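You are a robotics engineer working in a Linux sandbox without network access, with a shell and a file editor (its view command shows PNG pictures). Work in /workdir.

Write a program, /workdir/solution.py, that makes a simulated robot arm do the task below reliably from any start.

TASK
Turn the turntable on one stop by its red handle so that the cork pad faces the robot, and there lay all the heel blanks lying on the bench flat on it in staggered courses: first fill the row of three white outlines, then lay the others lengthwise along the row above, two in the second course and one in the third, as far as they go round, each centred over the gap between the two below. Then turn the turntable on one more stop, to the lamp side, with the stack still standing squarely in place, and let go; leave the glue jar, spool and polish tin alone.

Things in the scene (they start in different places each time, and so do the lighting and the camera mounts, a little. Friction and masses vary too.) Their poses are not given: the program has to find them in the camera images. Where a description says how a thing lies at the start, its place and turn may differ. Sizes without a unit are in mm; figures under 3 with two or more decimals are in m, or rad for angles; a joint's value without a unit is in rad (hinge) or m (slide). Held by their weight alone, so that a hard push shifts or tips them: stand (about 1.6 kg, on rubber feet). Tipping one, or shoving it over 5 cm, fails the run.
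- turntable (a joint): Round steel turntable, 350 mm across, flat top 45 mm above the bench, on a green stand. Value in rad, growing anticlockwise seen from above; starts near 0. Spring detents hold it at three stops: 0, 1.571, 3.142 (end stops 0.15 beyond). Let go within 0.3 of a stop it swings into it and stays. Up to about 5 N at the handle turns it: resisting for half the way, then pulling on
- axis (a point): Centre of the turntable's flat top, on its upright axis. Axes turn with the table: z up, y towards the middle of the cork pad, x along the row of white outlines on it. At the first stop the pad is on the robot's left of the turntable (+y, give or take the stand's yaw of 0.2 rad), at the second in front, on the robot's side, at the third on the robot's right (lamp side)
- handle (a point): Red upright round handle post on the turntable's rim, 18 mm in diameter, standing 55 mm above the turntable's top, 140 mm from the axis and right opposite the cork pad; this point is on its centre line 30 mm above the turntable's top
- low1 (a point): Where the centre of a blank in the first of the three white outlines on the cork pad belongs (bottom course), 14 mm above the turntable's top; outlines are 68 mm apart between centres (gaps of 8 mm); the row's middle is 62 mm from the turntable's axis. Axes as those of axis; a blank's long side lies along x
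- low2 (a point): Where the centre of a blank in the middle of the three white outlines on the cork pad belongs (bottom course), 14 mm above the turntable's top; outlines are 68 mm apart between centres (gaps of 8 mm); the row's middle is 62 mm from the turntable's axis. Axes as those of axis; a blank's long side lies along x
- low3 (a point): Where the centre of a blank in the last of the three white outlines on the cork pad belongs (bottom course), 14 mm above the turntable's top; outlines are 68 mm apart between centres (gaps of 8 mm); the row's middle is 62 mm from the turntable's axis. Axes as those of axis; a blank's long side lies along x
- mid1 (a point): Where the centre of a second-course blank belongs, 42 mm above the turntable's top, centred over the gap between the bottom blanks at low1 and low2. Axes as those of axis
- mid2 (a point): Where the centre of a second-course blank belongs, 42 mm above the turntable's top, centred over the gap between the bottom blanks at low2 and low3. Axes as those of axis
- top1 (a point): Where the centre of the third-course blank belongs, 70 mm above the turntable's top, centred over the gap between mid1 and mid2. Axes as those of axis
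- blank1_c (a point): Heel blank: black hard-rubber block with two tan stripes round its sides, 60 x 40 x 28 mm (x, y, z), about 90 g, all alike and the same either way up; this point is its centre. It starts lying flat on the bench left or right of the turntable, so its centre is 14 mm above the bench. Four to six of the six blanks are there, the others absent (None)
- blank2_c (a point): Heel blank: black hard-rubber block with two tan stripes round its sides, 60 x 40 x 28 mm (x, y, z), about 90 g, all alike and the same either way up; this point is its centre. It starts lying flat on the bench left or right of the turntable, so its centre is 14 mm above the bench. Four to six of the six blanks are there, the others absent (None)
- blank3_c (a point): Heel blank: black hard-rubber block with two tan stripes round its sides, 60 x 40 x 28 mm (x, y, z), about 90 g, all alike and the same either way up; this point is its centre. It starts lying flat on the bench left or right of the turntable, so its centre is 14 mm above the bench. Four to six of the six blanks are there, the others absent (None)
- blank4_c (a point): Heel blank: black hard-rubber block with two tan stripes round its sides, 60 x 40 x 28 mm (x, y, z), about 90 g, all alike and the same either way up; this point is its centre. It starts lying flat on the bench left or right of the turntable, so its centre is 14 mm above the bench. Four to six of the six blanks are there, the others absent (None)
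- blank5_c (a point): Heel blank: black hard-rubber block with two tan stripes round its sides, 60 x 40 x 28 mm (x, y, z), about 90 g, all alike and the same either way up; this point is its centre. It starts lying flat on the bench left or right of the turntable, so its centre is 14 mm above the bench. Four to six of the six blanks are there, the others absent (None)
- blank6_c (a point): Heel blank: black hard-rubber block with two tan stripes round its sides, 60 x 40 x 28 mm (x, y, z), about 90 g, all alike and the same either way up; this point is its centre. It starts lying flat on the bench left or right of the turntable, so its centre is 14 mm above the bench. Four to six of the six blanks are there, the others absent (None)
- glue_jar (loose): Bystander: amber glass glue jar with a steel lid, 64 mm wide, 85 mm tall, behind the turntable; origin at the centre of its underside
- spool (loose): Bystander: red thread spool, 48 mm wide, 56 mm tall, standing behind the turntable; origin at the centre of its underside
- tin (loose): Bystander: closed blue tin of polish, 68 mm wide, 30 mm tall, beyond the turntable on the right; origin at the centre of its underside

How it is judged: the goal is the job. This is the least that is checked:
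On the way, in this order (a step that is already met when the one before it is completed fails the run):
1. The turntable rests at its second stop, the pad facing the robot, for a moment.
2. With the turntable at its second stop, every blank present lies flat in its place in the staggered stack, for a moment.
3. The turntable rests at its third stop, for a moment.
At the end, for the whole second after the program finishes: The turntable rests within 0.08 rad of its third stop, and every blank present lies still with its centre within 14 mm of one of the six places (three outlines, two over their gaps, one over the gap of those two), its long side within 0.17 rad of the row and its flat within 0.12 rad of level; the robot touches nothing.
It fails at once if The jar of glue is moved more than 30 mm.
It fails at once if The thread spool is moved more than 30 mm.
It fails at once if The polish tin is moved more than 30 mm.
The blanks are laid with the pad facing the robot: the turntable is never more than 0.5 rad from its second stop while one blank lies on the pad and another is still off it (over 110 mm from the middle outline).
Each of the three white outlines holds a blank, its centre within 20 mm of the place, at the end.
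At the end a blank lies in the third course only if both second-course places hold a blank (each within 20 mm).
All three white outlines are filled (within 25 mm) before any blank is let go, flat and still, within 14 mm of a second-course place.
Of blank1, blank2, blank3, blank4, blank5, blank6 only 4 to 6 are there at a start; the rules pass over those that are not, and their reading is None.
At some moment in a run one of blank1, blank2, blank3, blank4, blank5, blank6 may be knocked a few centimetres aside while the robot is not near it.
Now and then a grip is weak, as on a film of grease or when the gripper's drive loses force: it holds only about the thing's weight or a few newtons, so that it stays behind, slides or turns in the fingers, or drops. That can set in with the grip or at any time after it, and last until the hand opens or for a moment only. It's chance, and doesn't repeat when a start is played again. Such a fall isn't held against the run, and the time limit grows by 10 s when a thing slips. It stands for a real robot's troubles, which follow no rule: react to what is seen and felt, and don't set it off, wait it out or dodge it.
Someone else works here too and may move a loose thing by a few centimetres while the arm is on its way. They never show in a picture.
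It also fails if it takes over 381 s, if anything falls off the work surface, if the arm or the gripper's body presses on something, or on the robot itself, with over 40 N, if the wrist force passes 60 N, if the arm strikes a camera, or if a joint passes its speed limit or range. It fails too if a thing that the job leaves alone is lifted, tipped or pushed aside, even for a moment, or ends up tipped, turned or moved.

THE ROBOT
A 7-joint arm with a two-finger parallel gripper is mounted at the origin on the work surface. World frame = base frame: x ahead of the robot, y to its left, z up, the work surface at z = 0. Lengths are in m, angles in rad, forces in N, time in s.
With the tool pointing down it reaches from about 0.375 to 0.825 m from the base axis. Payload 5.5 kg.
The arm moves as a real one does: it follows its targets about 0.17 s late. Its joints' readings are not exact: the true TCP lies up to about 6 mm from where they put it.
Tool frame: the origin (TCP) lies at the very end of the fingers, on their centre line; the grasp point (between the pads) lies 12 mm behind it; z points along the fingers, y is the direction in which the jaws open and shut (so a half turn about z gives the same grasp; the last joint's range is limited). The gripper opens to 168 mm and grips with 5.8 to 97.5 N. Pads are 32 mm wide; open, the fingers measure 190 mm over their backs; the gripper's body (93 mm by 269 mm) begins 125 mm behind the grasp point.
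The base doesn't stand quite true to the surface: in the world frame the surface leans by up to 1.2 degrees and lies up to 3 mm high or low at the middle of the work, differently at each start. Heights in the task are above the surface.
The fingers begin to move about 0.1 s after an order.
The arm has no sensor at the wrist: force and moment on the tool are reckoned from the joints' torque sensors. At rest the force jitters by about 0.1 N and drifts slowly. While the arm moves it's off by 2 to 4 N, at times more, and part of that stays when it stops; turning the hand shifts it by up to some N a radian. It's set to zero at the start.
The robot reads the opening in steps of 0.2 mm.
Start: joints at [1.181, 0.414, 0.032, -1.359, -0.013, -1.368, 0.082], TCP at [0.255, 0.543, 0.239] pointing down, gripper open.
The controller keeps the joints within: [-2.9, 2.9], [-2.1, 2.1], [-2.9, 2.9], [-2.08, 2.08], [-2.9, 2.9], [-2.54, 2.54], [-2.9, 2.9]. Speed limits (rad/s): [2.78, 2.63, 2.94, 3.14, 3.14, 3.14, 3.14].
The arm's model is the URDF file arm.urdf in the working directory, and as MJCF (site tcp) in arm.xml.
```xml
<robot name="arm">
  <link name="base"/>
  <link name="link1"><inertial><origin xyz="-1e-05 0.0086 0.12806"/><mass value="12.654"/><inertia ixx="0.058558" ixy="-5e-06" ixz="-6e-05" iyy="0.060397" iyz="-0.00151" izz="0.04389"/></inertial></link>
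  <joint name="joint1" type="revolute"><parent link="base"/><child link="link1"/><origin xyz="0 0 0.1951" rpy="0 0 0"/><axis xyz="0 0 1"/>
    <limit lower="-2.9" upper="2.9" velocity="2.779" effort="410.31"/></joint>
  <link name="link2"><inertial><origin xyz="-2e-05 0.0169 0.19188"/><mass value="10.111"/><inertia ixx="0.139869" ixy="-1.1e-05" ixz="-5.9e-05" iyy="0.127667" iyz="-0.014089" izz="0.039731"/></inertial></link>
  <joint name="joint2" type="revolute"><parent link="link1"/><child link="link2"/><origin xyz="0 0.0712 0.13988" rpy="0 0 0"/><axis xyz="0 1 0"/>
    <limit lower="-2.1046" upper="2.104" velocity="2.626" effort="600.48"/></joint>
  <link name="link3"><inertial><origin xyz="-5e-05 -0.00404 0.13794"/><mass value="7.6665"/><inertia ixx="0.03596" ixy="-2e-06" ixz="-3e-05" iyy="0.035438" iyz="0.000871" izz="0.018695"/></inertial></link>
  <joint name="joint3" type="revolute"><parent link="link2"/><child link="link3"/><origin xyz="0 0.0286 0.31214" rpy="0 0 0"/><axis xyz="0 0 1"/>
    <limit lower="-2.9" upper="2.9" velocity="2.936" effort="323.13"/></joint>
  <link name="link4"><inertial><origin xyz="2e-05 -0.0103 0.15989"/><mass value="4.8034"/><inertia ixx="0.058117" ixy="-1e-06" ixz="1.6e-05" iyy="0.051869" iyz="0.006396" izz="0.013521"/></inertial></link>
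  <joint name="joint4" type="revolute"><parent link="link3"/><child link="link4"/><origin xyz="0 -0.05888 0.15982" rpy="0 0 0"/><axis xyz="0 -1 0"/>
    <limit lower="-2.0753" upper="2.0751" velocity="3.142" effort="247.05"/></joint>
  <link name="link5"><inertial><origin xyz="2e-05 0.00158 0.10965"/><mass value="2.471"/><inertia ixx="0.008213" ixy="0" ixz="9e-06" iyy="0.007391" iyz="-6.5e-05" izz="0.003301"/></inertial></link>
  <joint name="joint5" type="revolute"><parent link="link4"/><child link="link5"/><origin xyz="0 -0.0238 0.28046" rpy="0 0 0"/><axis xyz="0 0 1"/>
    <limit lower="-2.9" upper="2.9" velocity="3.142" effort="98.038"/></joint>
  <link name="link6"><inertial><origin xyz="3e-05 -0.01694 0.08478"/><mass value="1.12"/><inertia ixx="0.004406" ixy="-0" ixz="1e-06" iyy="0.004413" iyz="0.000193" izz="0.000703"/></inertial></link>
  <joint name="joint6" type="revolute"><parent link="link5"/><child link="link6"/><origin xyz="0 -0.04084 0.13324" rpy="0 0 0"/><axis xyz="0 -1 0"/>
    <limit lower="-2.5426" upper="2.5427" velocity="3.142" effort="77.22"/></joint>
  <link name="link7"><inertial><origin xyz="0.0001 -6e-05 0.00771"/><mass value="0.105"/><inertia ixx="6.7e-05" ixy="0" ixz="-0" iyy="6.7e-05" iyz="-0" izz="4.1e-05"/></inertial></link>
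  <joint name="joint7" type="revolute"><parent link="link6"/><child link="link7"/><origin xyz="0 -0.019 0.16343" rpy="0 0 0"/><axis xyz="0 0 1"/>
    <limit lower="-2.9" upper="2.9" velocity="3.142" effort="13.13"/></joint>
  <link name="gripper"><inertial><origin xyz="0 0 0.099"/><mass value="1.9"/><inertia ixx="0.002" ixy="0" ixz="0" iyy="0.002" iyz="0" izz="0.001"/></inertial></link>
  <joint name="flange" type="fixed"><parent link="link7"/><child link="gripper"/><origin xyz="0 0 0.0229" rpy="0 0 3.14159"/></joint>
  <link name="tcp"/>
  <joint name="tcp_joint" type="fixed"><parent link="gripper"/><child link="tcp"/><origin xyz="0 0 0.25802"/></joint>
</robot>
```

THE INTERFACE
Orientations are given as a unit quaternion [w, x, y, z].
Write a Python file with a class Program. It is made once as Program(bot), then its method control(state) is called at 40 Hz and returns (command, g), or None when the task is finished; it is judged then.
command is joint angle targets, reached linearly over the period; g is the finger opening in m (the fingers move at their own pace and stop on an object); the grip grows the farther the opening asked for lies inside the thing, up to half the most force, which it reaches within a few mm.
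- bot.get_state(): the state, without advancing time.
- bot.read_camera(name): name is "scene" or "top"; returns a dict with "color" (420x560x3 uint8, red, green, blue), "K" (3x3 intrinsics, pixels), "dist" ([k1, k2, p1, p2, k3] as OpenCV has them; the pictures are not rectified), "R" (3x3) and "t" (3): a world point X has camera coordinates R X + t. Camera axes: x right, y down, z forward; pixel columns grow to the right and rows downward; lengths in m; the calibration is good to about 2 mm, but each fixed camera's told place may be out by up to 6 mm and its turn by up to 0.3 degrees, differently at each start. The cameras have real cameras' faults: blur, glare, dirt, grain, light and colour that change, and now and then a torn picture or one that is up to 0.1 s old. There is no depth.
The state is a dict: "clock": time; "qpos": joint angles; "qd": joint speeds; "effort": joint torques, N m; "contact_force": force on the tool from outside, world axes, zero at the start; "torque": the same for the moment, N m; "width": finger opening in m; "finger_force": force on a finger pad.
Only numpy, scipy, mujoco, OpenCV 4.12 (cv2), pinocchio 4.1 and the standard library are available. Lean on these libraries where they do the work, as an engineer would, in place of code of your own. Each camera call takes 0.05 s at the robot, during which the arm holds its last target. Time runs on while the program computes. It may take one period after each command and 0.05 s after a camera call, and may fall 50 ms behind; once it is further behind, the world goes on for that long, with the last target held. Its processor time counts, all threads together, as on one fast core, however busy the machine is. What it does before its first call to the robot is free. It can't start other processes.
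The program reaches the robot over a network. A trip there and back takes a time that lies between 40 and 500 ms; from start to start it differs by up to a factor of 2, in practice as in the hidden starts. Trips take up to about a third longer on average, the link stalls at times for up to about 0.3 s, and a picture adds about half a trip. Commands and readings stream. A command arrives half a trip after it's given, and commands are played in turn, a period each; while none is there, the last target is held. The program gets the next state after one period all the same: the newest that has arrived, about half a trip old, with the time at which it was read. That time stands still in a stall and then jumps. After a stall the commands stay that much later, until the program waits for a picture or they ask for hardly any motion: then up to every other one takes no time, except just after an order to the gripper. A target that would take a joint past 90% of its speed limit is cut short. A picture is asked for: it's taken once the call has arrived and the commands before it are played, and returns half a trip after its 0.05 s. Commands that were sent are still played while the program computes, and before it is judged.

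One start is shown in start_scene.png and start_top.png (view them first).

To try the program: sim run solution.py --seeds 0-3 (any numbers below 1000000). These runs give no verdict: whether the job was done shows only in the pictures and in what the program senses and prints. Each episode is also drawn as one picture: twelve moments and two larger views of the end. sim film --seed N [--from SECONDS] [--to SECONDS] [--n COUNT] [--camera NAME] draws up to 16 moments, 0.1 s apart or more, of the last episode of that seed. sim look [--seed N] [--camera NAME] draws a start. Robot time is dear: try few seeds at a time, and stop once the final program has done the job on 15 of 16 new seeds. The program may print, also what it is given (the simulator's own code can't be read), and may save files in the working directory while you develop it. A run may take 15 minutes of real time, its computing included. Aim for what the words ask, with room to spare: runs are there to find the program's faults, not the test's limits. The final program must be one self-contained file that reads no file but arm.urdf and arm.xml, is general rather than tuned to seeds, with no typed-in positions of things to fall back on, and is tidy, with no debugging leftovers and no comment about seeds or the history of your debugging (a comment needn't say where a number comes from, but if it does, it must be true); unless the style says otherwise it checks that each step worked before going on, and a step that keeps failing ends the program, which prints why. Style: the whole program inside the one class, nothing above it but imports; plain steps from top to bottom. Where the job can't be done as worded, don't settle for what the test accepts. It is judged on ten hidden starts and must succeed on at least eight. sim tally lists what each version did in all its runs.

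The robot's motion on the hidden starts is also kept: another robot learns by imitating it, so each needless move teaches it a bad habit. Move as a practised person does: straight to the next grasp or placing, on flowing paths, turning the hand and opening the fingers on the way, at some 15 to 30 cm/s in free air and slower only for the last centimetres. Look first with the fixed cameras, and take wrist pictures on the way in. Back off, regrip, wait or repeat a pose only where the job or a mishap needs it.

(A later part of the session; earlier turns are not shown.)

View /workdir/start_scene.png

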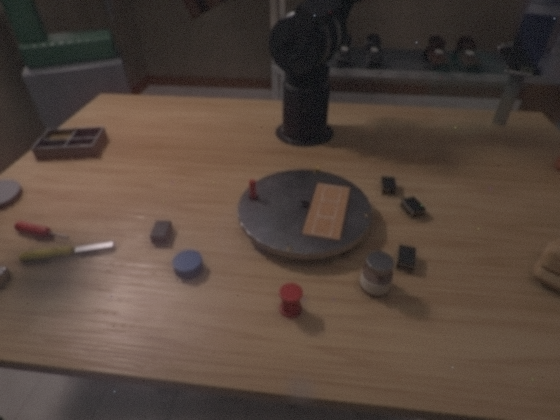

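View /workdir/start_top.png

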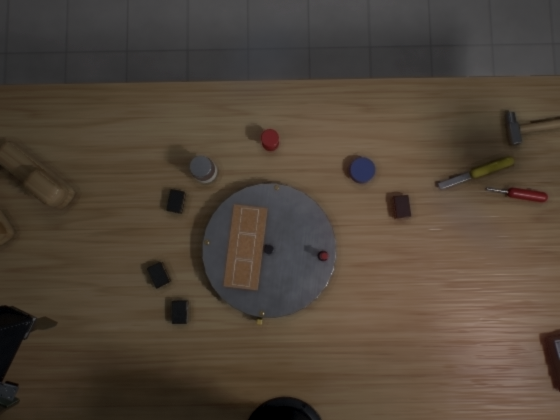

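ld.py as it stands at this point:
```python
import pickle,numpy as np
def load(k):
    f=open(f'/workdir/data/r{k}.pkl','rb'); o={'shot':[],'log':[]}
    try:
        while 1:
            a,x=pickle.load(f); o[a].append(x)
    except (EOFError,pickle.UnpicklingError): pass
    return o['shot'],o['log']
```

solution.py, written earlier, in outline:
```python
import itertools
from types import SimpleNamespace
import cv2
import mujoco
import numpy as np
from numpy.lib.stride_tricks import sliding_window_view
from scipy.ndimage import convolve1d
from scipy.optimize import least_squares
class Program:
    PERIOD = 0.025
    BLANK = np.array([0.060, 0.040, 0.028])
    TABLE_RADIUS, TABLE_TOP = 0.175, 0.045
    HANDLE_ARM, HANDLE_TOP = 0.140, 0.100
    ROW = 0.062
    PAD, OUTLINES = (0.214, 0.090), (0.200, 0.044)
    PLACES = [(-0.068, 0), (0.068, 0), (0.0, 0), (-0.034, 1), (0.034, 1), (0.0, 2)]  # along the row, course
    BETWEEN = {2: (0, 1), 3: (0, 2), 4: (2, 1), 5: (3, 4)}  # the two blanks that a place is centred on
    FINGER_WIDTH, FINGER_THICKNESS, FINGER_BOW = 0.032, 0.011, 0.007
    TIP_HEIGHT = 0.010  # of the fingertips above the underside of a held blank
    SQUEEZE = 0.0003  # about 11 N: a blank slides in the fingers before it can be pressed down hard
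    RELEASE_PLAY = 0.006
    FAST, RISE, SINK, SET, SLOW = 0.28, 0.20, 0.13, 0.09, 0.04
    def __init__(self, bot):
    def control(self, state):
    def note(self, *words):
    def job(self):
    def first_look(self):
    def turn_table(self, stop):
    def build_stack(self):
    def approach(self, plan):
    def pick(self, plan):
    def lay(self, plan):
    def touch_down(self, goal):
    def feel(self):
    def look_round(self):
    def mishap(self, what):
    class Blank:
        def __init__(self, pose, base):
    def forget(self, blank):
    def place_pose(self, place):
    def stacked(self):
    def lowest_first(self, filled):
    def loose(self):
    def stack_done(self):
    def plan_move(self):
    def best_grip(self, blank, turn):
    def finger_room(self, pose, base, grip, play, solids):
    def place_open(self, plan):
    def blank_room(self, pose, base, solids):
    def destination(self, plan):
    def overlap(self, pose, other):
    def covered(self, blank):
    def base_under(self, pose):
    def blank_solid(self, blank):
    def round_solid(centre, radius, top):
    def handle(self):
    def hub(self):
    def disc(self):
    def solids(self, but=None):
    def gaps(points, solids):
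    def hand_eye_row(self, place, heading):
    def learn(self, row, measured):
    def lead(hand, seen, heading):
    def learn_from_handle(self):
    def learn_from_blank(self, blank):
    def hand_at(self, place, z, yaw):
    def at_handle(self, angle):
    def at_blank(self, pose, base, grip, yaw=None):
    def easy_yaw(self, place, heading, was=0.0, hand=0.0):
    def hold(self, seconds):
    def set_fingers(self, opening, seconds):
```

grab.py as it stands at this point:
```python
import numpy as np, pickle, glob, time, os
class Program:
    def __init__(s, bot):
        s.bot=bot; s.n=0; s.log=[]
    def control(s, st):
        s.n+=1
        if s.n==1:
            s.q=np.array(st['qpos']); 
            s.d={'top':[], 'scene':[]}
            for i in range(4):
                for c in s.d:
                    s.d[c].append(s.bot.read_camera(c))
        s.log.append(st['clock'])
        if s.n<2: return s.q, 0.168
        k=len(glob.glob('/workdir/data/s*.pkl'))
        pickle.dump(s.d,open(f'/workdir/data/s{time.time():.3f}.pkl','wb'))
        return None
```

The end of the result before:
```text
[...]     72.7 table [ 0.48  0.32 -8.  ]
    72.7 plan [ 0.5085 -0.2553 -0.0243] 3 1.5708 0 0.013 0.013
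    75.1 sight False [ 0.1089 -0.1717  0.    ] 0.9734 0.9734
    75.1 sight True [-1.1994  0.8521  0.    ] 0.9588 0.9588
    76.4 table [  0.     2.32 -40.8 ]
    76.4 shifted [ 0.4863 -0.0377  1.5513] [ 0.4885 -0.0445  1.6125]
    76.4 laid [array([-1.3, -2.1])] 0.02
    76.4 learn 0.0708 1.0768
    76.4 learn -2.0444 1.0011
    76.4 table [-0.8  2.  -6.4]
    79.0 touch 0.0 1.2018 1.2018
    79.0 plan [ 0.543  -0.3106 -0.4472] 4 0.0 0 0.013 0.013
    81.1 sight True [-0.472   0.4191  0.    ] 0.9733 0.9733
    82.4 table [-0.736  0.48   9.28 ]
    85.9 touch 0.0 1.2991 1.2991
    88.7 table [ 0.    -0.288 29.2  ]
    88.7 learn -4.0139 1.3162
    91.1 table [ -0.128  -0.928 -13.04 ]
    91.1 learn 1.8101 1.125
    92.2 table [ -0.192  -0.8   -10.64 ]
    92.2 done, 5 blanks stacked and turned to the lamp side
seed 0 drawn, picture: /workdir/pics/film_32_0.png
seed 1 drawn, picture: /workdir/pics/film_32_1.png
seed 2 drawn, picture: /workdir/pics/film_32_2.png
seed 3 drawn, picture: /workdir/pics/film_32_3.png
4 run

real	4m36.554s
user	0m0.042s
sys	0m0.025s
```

```bash
cd /workdir; cat > row.py <<'E'
from ld import *; from solution import *; import sys
rows=[]
for key in sys.argv[2:]:
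  sh,lg=load(key); ims=[]; P=Program(None)
  for i,s in enumerate(sh):
    if s['name']!=sys.argv[1] or s['t']<9: continue
    P.bench_turn,P.bench_origin,P.scene_fix=sh[-1]['cal']; P.q=s['q']; P.opening=s['opening']; v=P.view(s['name'],s['shot'])
    tb=sh[min(i+1,len(sh)-1)]['table']
    if s['name']=='top': g=P.grid(np.linspace(.122,.002,156),np.linspace(-.125,.125,325),.073)[::-1,::-1][...,[1,0,2]]
    else:
        g=P.grid(np.linspace(.165,.02,188),np.linspace(-.125,.125,325),.042)[:,::-1][...,[1,2,0]]
    g=P.carry(tb,g.reshape(-1,3)).reshape(g.shape)
    if np.isnan(P.sample(v,v.veil,g)).mean()>.4: continue
    c=s['shot']['color'][...,::-1].astype('f'); im=P.sample(v,(c*140/c.mean()),g).clip(0,255).astype('uint8')
    for x in (-.098,-.038,-.03,.03,.038,.098): u=int(162+x*1300); cv2.line(im,(u,0),(u,25),(0,255,0)); cv2.line(im,(u,im.shape[0]),(u,im.shape[0]-25),(0,255,0))
    cv2.putText(im,'%s %.1f'%(key,s['t']),(5,15),0,.45,(0,255,255),1); ims.append(im)
  while len(ims)%6: ims.append(ims[0]*0)
  rows+=[np.hstack(ims[i:i+6]) for i in range(0,len(ims),6)]
cv2.imwrite('a.png',np.vstack(rows))
E
python row.py top 0.5884 0.5830 0.5883 0.5659; cp a.png b.png;  python row.py scene 0.5884 0.5830 0.5883
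```

View /workdir/b.png

View /workdir/a.png

View /workdir/pics/film_32_1.png

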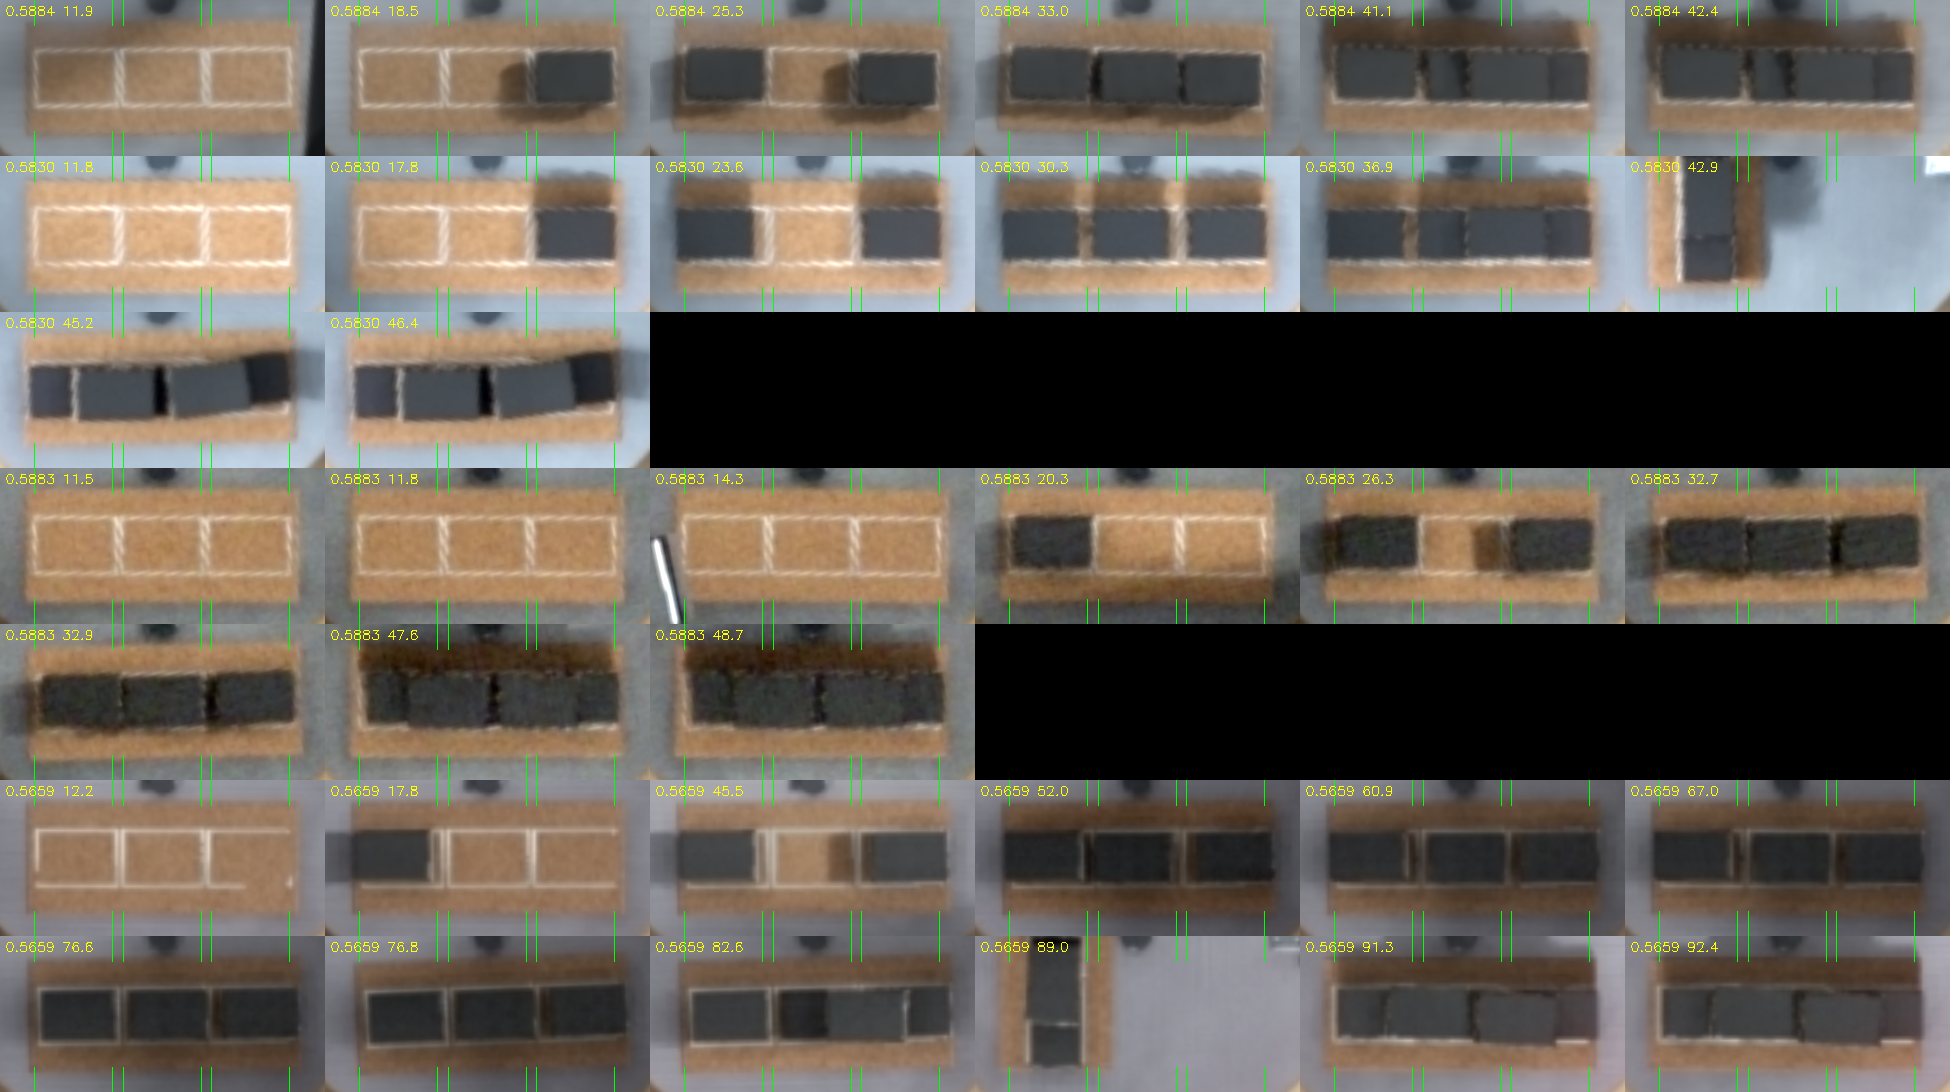

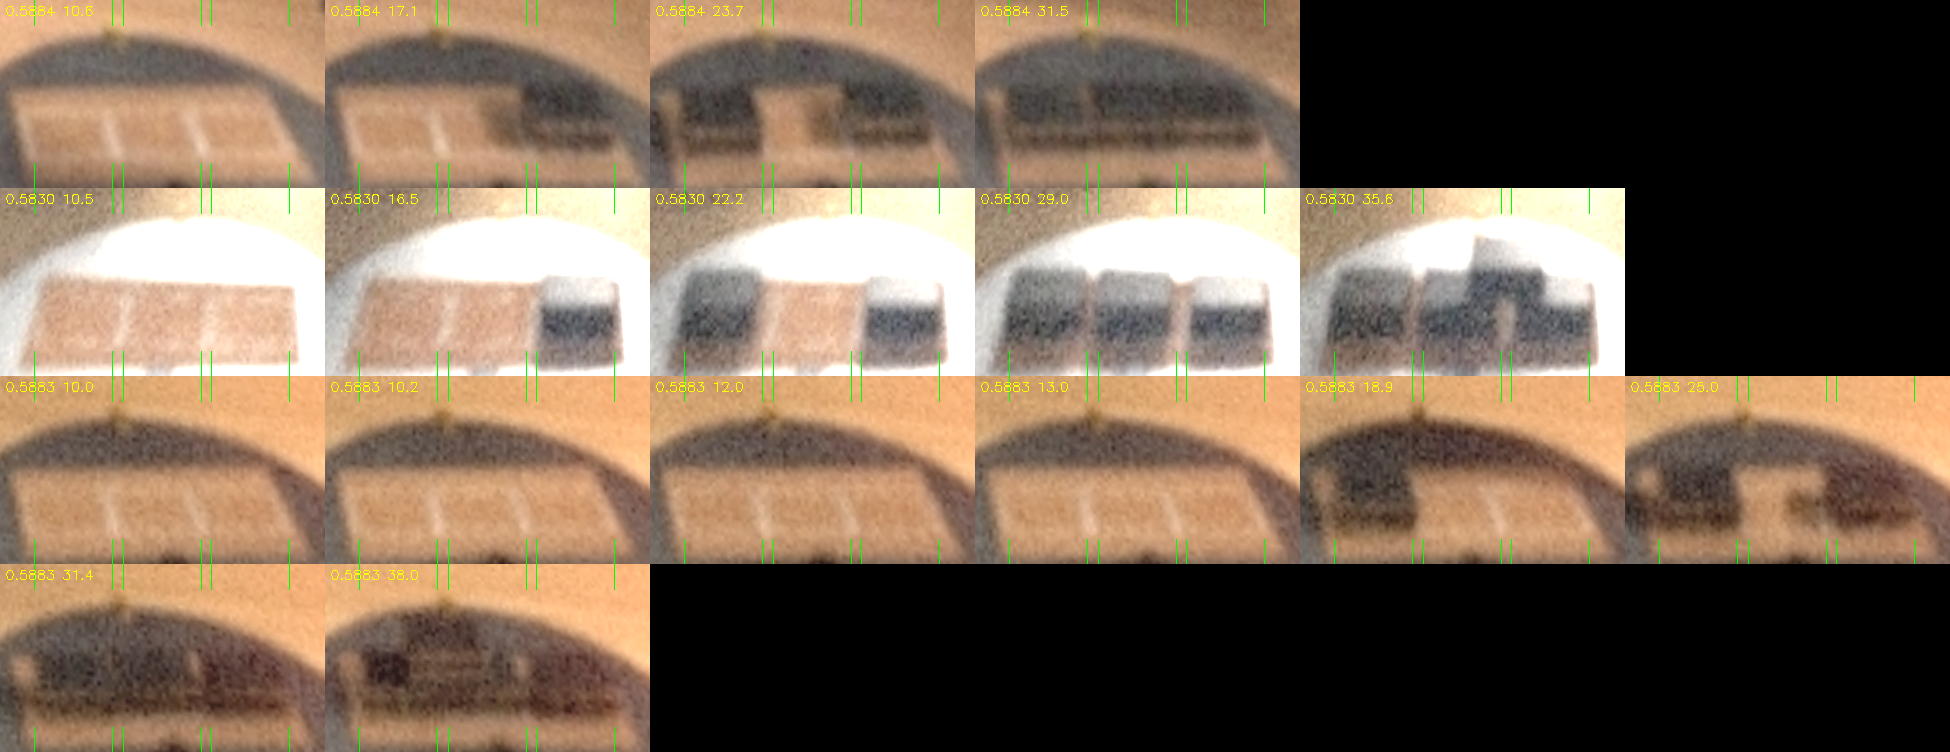

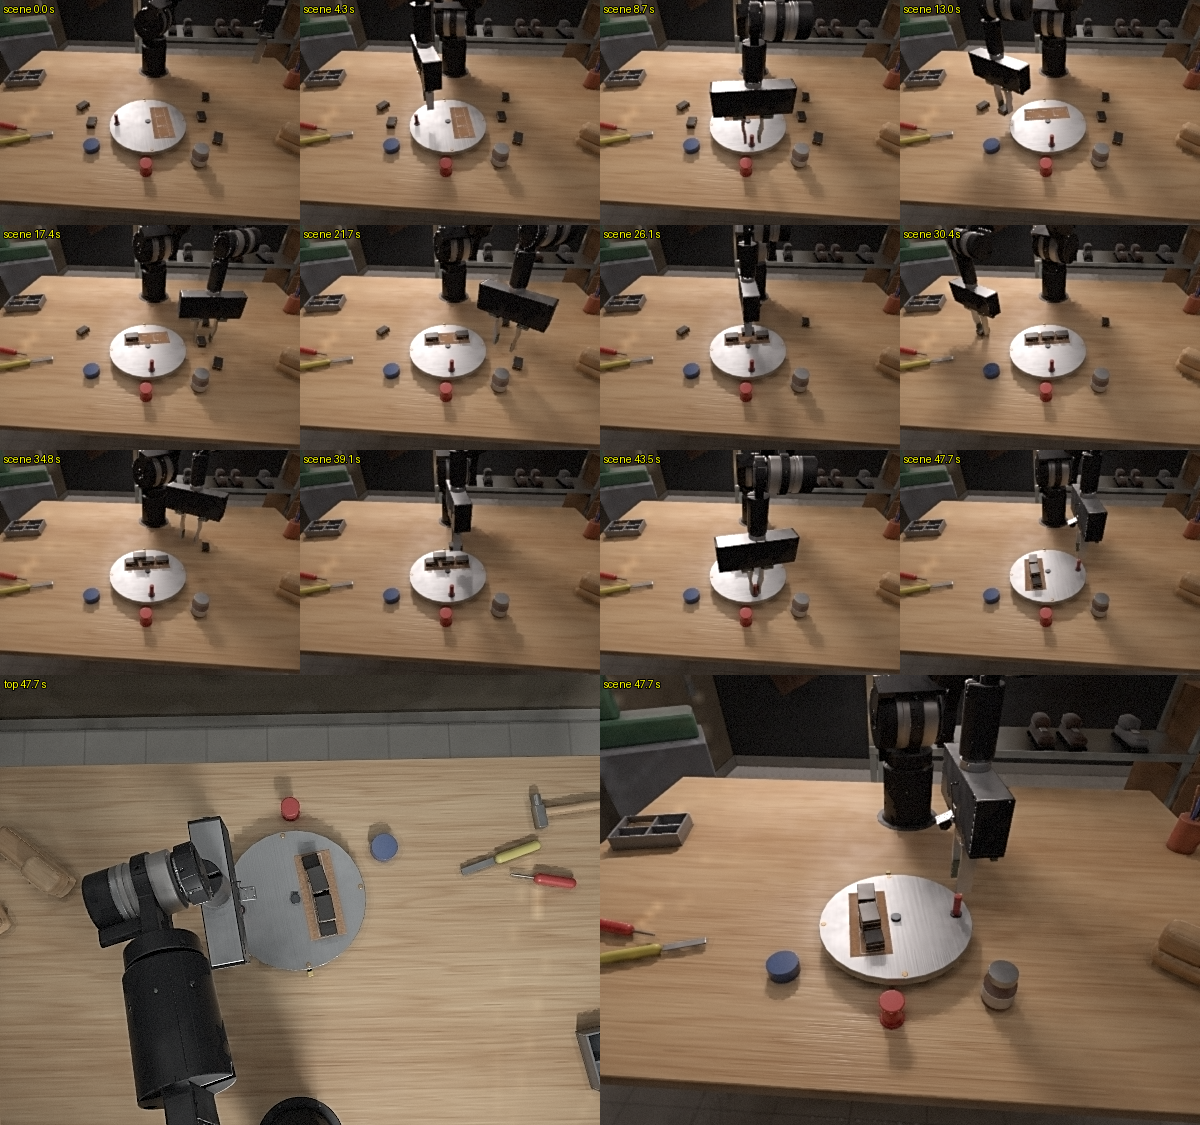

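```bash
cd /workdir; cp solution.py v2.py; mkdir -p old; cp data/r0.58{84,30,83}.pkl data/r0.5659.pkl old/; cat > rp.py <<'E'
from ld import *
class Bot:
    def __init__(s,sh): s.sh=sh; s.i=0
    def read_camera(s,n):
        x=s.sh[s.i]; assert x['name']==n,(s.i,n); s.i+=1; return x['shot']
def replay(cls,key):
    sh,lg=load(key); P=cls(Bot(sh))
    for st,*_ in lg+lg[-1:]:
        if P.control(st) is None: break
    return P
E
cat > t6.py <<'E'
from rp import *; from v2 import *
np.set_printoptions(precision=2,suppress=True,linewidth=200)
class Q(Program):
    def note(s,*a): pass
    def learn_from_handle(s):
        s.M=getattr(s,'M',[])+[('h',np.array(s.handle())[:2],s.table[2],s.pose.copy(),s.q.copy())]; super().learn_from_handle()
    def learn_from_blank(s,b):
        s.M.append(('b',b.pose.copy(),*b.moved_by)); super().learn_from_blank(b)
out={}; ims=[]
for key in ['0.5884','0.5830','0.5883','0.5659']:
    P=replay(Q,key); sh,_=load(key); P.q=sh[0]['q']; v=P.view('top',sh[0]['shot'])
    g=P.grid(np.linspace(.16,0,160),np.linspace(.16,-.16,320),0.01); ims.append(P.sample(v,sh[0]['shot']['color'][...,::-1].copy(),g))
    a=np.linspace(-1,1,41); best=[]
    for R in np.arange(.09,.125,.001):
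        pts=[np.c_[(R+d)*np.cos(a),(R+d)*np.sin(a),0*a+.01] for d in(.003,-.003)]
        p,s=P.search(lambda p:P.contrast(v,v.light,p,*pts).mean(1),np.zeros(3),(.016,.016,0),(9,9,1),5); best.append((s,R,*p[:2]))
    b=max(best); o=(-P.bench_origin)@P.bench_turn; print(key,np.array(b[1:])*1000,o*1000,len(P.M))
    out[key]=(P.M,P.bench_turn,P.bench_origin,v.eye,b)
pickle.dump(out,open('M.pkl','wb')); cv2.imwrite('a.png',cv2.resize(np.hstack(ims),None,fx=1.5,fy=1.5))
E
python t6.py; python - <<'E'
import pickle,glob,cv2,numpy as np
V=[pickle.load(open(f,'rb'))['top'][0]['color'][370:,210:350,::-1] for f in sorted(glob.glob('/workdir/data/s*.pkl'))]
cv2.imwrite('/workdir/b.png',cv2.resize(np.vstack([np.hstack(V[i:i+6]) for i in range(0,24,6)]),None,fx=2.2,fy=2.2))
E
```

View /workdir/b.png

```text
0.5884 [106.    8.    3.9] [-0.   -0.01 -0.61] 7
0.5830 [107.    -3.04   7.1 ] [  0.09  -0.   -10.29] 7
0.5883 [108.     4.96   3.36] [0.02 0.04 4.59] 6
0.5659 [103.     6.4   -2.55] [ 0.11  0.03 11.05] 9
```

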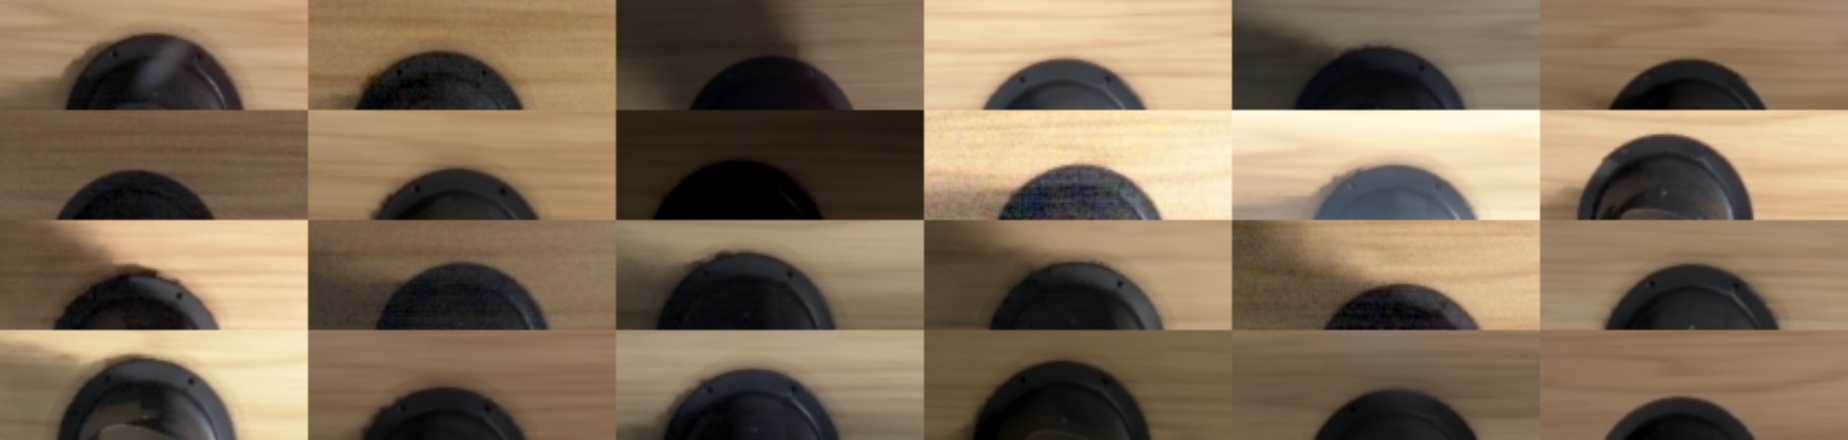

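```bash
cd /workdir; cat > t7.py <<'E'
from v2 import *
import pickle
np.set_printoptions(precision=1,suppress=True,linewidth=200)
D=pickle.load(open('M.pkl','rb')); P=Program(None)
def rows(place,hand,eye,model):
    if model=='aff': return np.kron(np.eye(2),np.r_[1,place[:2]-[.53,0]])
    J=np.zeros((3,7))
    if hand is not None:
        b=np.arctan2(hand[1],hand[0]); q=np.array([b,.5,0,-1.6,0,-1,0.]); h=hand.copy(); h[3]=b
        q=P.inverse(h,q,P.swivel(h),6); P.forward(q); mujoco.mj_comPos(P.model,P.data); mujoco.mj_jacSite(P.model,P.data,J,None,0)
    r=np.r_[place[:2],.03]-eye; A=np.c_[np.eye(2),-r[:2]/r[2]]
    return np.c_[J[:2],A,A@np.cross(np.eye(3),r).T]
u=lambda a:np.array([np.cos(a),np.sin(a)])
for model,base,sj in(('aff',0,0),('phys',0,.003),('phys',1,.003),('phys',1,.0015)):
  print(model,base,sj)
  for key,(M,P.bench_turn,P.bench_origin,eye,b) in D.items():
    C=np.diag(([.006]*6 if model=='aff' else np.r_[[sj]*7,[.003]*3,[.0025]*3]))**2; x=np.zeros(len(C)); o=[]
    def up(h,z,s=.001):
        global x,C
        su=z-h@x; S=h@C@h+s*s; K=C@h/S; x=x+K*su; C=C-np.outer(K,h@C); return '%5.1f(%.1f)'%(su*1000,S**.5*1000)
    if base: o.append(up(rows(np.zeros(2),None,eye,model)[1],-b[3],.0012))
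    for m in M[:2]: o.append('h'+up(u(m[2])@rows(m[1],m[3],eye,model),u(m[2])@(m[3][:2]-m[1])))
    for m in M[2:]:
        if m[0]=='b':
            _,p,org,gr,rel=m; R=rows(p,rel,eye,model); G=rows(org,gr,eye,model)
            z=u(rel[3])@(rel[:2]-p[:2])-u(gr[3])@(gr[:2]-org[:2])
            a=up(u(rel[3])@R-u(gr[3])@G,z); c=up(u(rel[3]+np.pi/2)@R,u(rel[3]+np.pi/2)@(rel[:2]-p[:2]))
            o.append('| %s%+.0f along%s x%s'%('L' if org[1]>.15 else 'R' if org[1]<-.15 else 'T',np.sign(rel[3]-gr[3]),a,c))
    print(' ',key,*o)
E
python t7.py
```

```text
aff 0 0
  0.5884 h -3.9(6.2) h  3.4(6.1) | R+1 along -2.9(1.9) x  1.0(1.5) | L+1 along  1.6(2.8) x  1.1(1.2) | L+1 along -5.5(1.5) x  0.4(1.1)
  0.5830 h  4.1(6.1) h -1.2(6.2) | R-1 along  1.0(2.1) x  0.2(1.4) | L-1 along  7.3(2.8) x  1.7(1.3) | L-1 along -1.4(1.8) x  0.1(1.1)
  0.5883 h -3.1(6.2) h  2.5(6.1) | L+1 along  3.5(2.8) x  1.6(1.3) | R-1 along  0.5(2.0) x -0.7(1.1) | L-1 along  5.5(2.4) x  0.4(1.1)
  0.5659 h -0.1(6.1) h  9.7(6.1) | L-1 along  7.1(2.7) x  1.8(1.4) | L+1 along -1.5(2.3) x  0.9(1.2) | R-1 along  7.4(2.2) x  0.8(1.1) | T-1 along -6.2(1.0) x  0.2(1.1) | T+1 along -2.0(1.0) x  0.0(1.1)
phys 0 0.003
  0.5884 h -3.9(5.1) h  3.8(5.3) | R+1 along -2.5(1.7) x  0.9(1.4) | L+1 along  1.0(2.2) x  0.8(1.2) | L+1 along -5.1(1.4) x  0.3(1.1)
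  0.5830 h  4.1(5.2) h -1.7(5.5) | R-1 along  0.7(1.7) x  0.3(1.3) | L-1 along  7.4(2.5) x  1.6(1.2) | L-1 along -1.7(1.5) x  0.1(1.1)
  0.5883 h -3.1(5.2) h  2.8(5.3) | L+1 along  3.3(2.1) x  1.3(1.4) | R-1 along  0.1(1.8) x -0.7(1.2) | L-1 along  4.8(2.3) x  0.4(1.1)
  0.5659 h -0.1(5.2) h  9.7(5.4) | L-1 along  4.8(2.5) x  1.6(1.3) | L+1 along -2.8(1.6) x  1.2(1.2) | R-1 along  7.2(1.5) x  1.2(1.1) | T-1 along -6.3(1.0) x  0.6(1.1) | T+1 along -2.1(1.0) x  0.5(1.1)
phys 1 0.003
  0.5884  -3.9(4.6) h -4.6(5.1) h  7.6(3.6) | R+1 along -0.3(1.4) x  0.2(1.4) | L+1 along -0.4(2.0) x  0.3(1.2) | L+1 along -5.3(1.4) x  0.1(1.1)
  0.5830  -7.1(4.6) h  4.7(5.2) h  4.4(4.0) | R-1 along  0.3(1.7) x  0.7(1.3) | L-1 along  3.3(1.5) x  1.5(1.2) | L-1 along -1.2(1.3) x  0.1(1.1)
  0.5883  -3.4(4.6) h -3.6(5.1) h  6.0(3.6) | L+1 along  2.1(2.0) x  0.7(1.3) | R-1 along  0.1(1.8) x -0.8(1.2) | L-1 along  2.8(1.5) x  0.4(1.1)
  0.5659   2.6(4.6) h -0.1(5.2) h  7.6(3.8) | L-1 along  2.8(1.6) x  1.6(1.3) | L+1 along -2.8(1.6) x  1.0(1.2) | R-1 along  7.1(1.5) x  1.2(1.1) | T-1 along -6.3(1.0) x  0.6(1.1) | T+1 along -2.1(1.0) x  0.5(1.1)
phys 1 0.0015
  0.5884  -3.9(4.6) h -4.6(4.5) h  7.4(2.6) | R+1 along -0.4(1.3) x  0.6(1.3) | L+1 along  0.4(1.8) x  0.5(1.2) | L+1 along -5.1(1.3) x  0.3(1.1)
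  0.5830  -7.1(4.6) h  4.7(4.6) h  4.8(2.8) | R-1 along -0.1(1.6) x  0.6(1.3) | L-1 along  3.5(1.4) x  1.4(1.2) | L-1 along -0.9(1.2) x  0.0(1.1)
  0.5883  -3.4(4.6) h -3.6(4.6) h  5.8(2.6) | L+1 along  2.8(1.8) x  0.8(1.3) | R-1 along -0.6(1.6) x -0.9(1.1) | L-1 along  3.1(1.4) x  0.4(1.1)
  0.5659   2.6(4.6) h -0.1(4.6) h  7.6(2.7) | L-1 along  3.3(1.5) x  1.4(1.3) | L+1 along -1.9(1.5) x  0.8(1.2) | R-1 along  6.6(1.4) x  1.2(1.1) | T-1 along -6.3(1.0) x  0.6(1.1) | T+1 along -2.1(1.0) x  0.5(1.1)
```

```bash
cd /workdir; cat > t8.py <<'E'
from v2 import *
import pickle,glob
np.set_printoptions(precision=1,suppress=True,linewidth=200)
o=[]
for f in sorted(glob.glob('data/s*.pkl')):
    d=pickle.load(open(f,'rb')); P=Program(None); P.q=np.array([1.181, 0.414, 0.032, -1.359, -0.013, -1.368, 0.082]); P.opening=.168
    v=P.view('top',d['top'][0]); r=[]
    a=np.linspace(-1.3,1.3,53); R=.107
    a=a[P.project(v,np.c_[R*np.cos(a)-.012,R*np.sin(a),0*a])[:,1]<419]
    pts=[np.c_[(R+d)*np.cos(a),(R+d)*np.sin(a),0*a+.01] for d in(.003,-.003)]
    for im in(v.light,-v.rubber,v.warm):
        p,s=P.search(lambda p:P.contrast(v,im,p,*pts).mean(1),np.zeros(3),(.016,.016,0),(9,9,1),5); r+=list(p[:2]*1000)
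    o.append(r+[len(a)])
o=np.array(o); print(o.T,o.mean(0),o.std(0))
E
python t8.py
cat > t9.py <<'E'
from rp import *; from v2 import *
np.set_printoptions(precision=2,suppress=True,linewidth=200)
ims=[]
class Q(Program):
    def note(s,*a): pass
    def track_blanks(s,top,gripped=None,partly_hidden=False):
        r=super().track_blanks(top,gripped,partly_hidden)
        B=[b for b in s.blanks if b.base>0]
        if not B: return r
        row=(0,s.ROW); z=s.TABLE_TOP
        cork=s.sample(top,top.rubber+top.veil+s.blank_veil(top,B,.004),s.carry(s.table[None],s.sides(s.PAD,z,-.008,row,20)))
        face=s.grid(np.arange(-.028,.03,.004),np.arange(-.018,.02,.004),.028).reshape(-1,3)
        black=np.concatenate([s.sample(top,top.rubber+top.veil,s.carry(b.pose[None],face*[.8,.7,1]+[0,0,b.base])) for b in B])
        if np.isfinite(cork).mean()<.3 or np.isfinite(black).mean()<.3: return r
        cork,black=np.nanmedian(cork),np.nanmedian(black)
        M=np.clip((top.rubber-cork)/(black-cork)*4-2.2,-1,1)
        onpad=np.isnan(s.veil(top,[s.carry(s.table,s.sides(np.array(s.PAD)-.006,z,0,row,2,1))]))
        M=np.nan_to_num(np.where(onpad,M,np.minimum(M,0))+top.veil).astype('f')
        out=[]
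        for b in B:
            Mo=np.where(np.isnan(s.blank_veil(top,[o for o in B if o is not b],.001)),np.minimum(M,0),M).astype('f')
            sc=lambda p:16*s.sample(top,Mo,s.carry(p,face+[0,0,b.base])).sum(1)-10e3*np.hypot(*(p-b.pose)[:,:2].T)-200*abs(p[:,2]-b.pose[2])
            p,v=s.search(sc,b.pose,(.014,.014,.3),(7,7,7),3)
            out.append('[%d: %3.0f %s]'%((b.base-.04)/.028,v-sc(b.pose[None])[0],np.round((p-b.pose)*1000)))
        print('%.1f %.2f'%(s.state['clock'],black-cork),*out)
        g=s.grid(np.linspace(.122,.002,120),np.linspace(-.125,.125,250),.073)[::-1,::-1][...,[1,0,2]]
        ims.append((s.sample(top,M,s.carry(s.table,g.reshape(-1,3)).reshape(g.shape))*127+128).astype('uint8'))
        return r
for key in ['0.5884','0.5830','0.5883','0.5659']: print(key); replay(Q,key)
while len(ims)%7: ims.append(ims[0]*0)
cv2.imwrite('a.png',np.vstack([np.hstack(ims[i:i+7]) for i in range(0,len(ims),7)]))
E
python t9.py
```

View /workdir/a.png

```text
[[ 3.8  6.7 -5.3  6.4  3.9 -0.4 -3.6  5.3  0.5  8.6 -3.1  1.3  4.7 10.4  1.7  2.9 -3.4 -3.2  7.  10.8  1.3  3.5  0.3  1.9]
 [-2.8  2.8  6.9  3.5  2.4  6.8 -1.1 -1.1 -2.8  4.5  0.   2.6  5.5  5.2  4.4  2.2 -3.5  6.7  4.6  4.6 -3.7  1.5  0.   8.5]
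 [ 0.9  3.2 -7.5  3.8  1.5 -3.6 -6.6  2.3 -3.   6.1 -5.  -1.9  2.1  7.8 -1.5  0.4 -6.  -5.9  4.5  7.6 -1.6 -0.4 -2.3 -0.6]
 [-3.   1.6  6.8  3.6  2.7  6.4 -1.7 -1.6 -2.7  4.4  0.1  2.6  5.   5.3  3.6  1.9 -3.6  6.4  3.7  3.9 -4.3  0.8 -0.8  8.2]
 [ 3.   5.6 -5.9  5.5  3.  -1.4 -4.6  4.4 -1.3  7.7 -4.4  0.2  4.1  9.6  0.6  2.4 -4.2 -4.2  5.8 10.   0.2  2.1 -0.5  1.1]
 [-2.6  2.7  7.1  3.7  2.4  6.8 -1.  -1.  -2.5  4.6 -0.4  2.8  5.   5.2  3.8  1.9 -3.6  6.6  4.1  4.5 -4.   1.3  0.   8.5]
 [50.  41.  43.  36.  44.  39.  41.  36.  44.  38.  43.  53.  40.  44.  52.  46.  38.  48.  51.  35.  49.  52.  39.  34. ]] [ 2.6  2.4 -0.2  2.1  1.6  2.3 43.2] [4.4 3.5 4.3 3.5 4.4 3.5 5.7]
0.5884
18.2 1.31 [0:   9 [-1.  1.  0.]]
20.9 1.24 [0:  53 [-1.  1.  0.]] [0:   0 [0. 0. 0.]]
20.9 1.22 [0:  44 [-1.  1.  8.]] [0:   0 [0. 0. 0.]]
24.8 1.31 [0:  32 [-1.  1.  0.]] [0:  88 [-1.  2. 16.]]
32.5 1.22 [0:  29 [-1.  1.  0.]] [0:  39 [-1.  1.  0.]] [0:  39 [-1. -1.  0.]]
40.8 1.26 [0: 372 [  4.   5. -32.]] [0:  63 [-1.  2.  0.]] [0: 160 [2. 5. 0.]] [1: 289 [3. 9. 0.]]
42.0 1.25 [0: 357 [  3.   5. -36.]] [0:  58 [  0.   2. -16.]] [0: 183 [2. 5. 0.]] [1: 321 [ 4. 10.  0.]]
0.5830
17.6 1.54 [0:   2 [1. 0. 0.]]
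23.3 1.55 [0:   4 [1. 0. 0.]] [0:   0 [0. 0. 0.]]
30.1 1.54 [0:   7 [1. 1. 0.]] [0:   0 [0. 0. 0.]] [0:   5 [0. 1. 0.]]
36.7 1.44 [0:  52 [  1.   2. -16.]] [0:   3 [ 0. -1.  0.]] [0:   2 [1. 1. 0.]] [1:   2 [ 0.  0. 16.]]
42.7 1.54 [0:  96 [ -2.   5. -20.]] [0:   0 [0. 0. 0.]] [0:  30 [1. 1. 0.]] [1:   0 [-1.  0.  0.]] [1:   0 [0. 0. 0.]]
45.0 1.62 [0: 400 [  1.   6. 124.]] [0:  31 [2. 0. 0.]] [0:   3 [ 0.  0. 24.]] [1: 113 [-1.  3. 72.]] [1:   0 [0. 0. 0.]]
46.1 1.63 [0: 403 [  1.   6. 132.]] [0:  28 [2. 0. 0.]] [0:   0 [0. 0. 0.]] [1:  92 [ 0.  3. 64.]] [1:   0 [0. 0. 0.]]
0.5883
20.0 1.59 [0:  33 [-1.  1.  0.]]
26.1 1.71 [0:  18 [-1.  1.  0.]] [0:   0 [0. 0. 0.]]
32.4 1.71 [0:   6 [-1.  0. 32.]] [0:  32 [0. 3. 0.]] [0:   5 [ 0. -1.  0.]]
32.4 1.69 [0:  12 [-1.  0. 16.]] [0:  38 [0. 3. 0.]] [0:   2 [-1. -1.  0.]]
47.4 1.51 [0:  91 [2. 3. 8.]] [0:  19 [  0.   2. -40.]] [0:   1 [0. 1. 0.]] [1:  72 [1. 2. 0.]] [1: 160 [0. 4. 0.]]
48.5 1.38 [0: 104 [ 4.  2. 96.]] [0: 140 [1. 3. 0.]] [0:  82 [  0.   5. -24.]] [1:  82 [1. 3. 0.]] [1: 262 [1. 6. 0.]]
0.5659
17.6 1.42 [0:   6 [0. 1. 0.]]
45.2 1.26 [0:  14 [-1.  1.  0.]] [0:  38 [  0.  -2. -24.]]
51.7 1.48 [0:  42 [ 1. -2.  0.]] [0: 211 [ 0. -5.  0.]] [0:  24 [ 1. -1.  0.]]
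60.7 1.29 [0:  10 [ 1. -2.  0.]] [0:  97 [  0.  -5. -16.]] [0:   5 [1. 0. 0.]]
66.8 1.32 [0:   5 [ 0. -1.  0.]] [0: 107 [  0.  -5. -16.]] [0:   0 [0. 0. 0.]]
70.8 1.34 [0:   0 [0. 0. 0.]] [0:   0 [0. 0. 0.]] [0:   1 [ 0.  0. 16.]]
76.4 1.30 [0:  38 [  0.  -2. -16.]] [0:  34 [ 1. -1. 16.]] [0:  14 [ 1. -1.  0.]]
76.4 1.30 [0:  46 [ 0. -2.  0.]] [0:  30 [ 1. -1.  0.]] [0:  21 [ 1. -1.  0.]]
82.4 1.18 [0:  65 [-1. -2.  0.]] [0:  61 [1. 2. 0.]] [0:  53 [ 1. -2.  0.]] [1:   7 [ 0.  0. 16.]]
88.7 1.33 [0: 228 [ -3.  -4. -24.]] [0:  60 [ -1.   1. -20.]] [0:   0 [0. 0. 0.]] [1: 106 [ -2.  -1. -16.]] [1:   0 [0. 0. 0.]]
91.1 1.12 [0:   0 [0. 0. 0.]] [0:  29 [0. 1. 0.]] [0: 149 [  2.   4. -16.]] [1:   3 [ 0. -1.  0.]] [1: 129 [-1.  4.  0.]]
92.2 1.13 [0:   0 [0. 0. 0.]] [0:  39 [0. 1. 0.]] [0: 190 [  2.   4. -16.]] [1:   0 [ 0. -1.  0.]] [1: 145 [-1.  5.  0.]]
```

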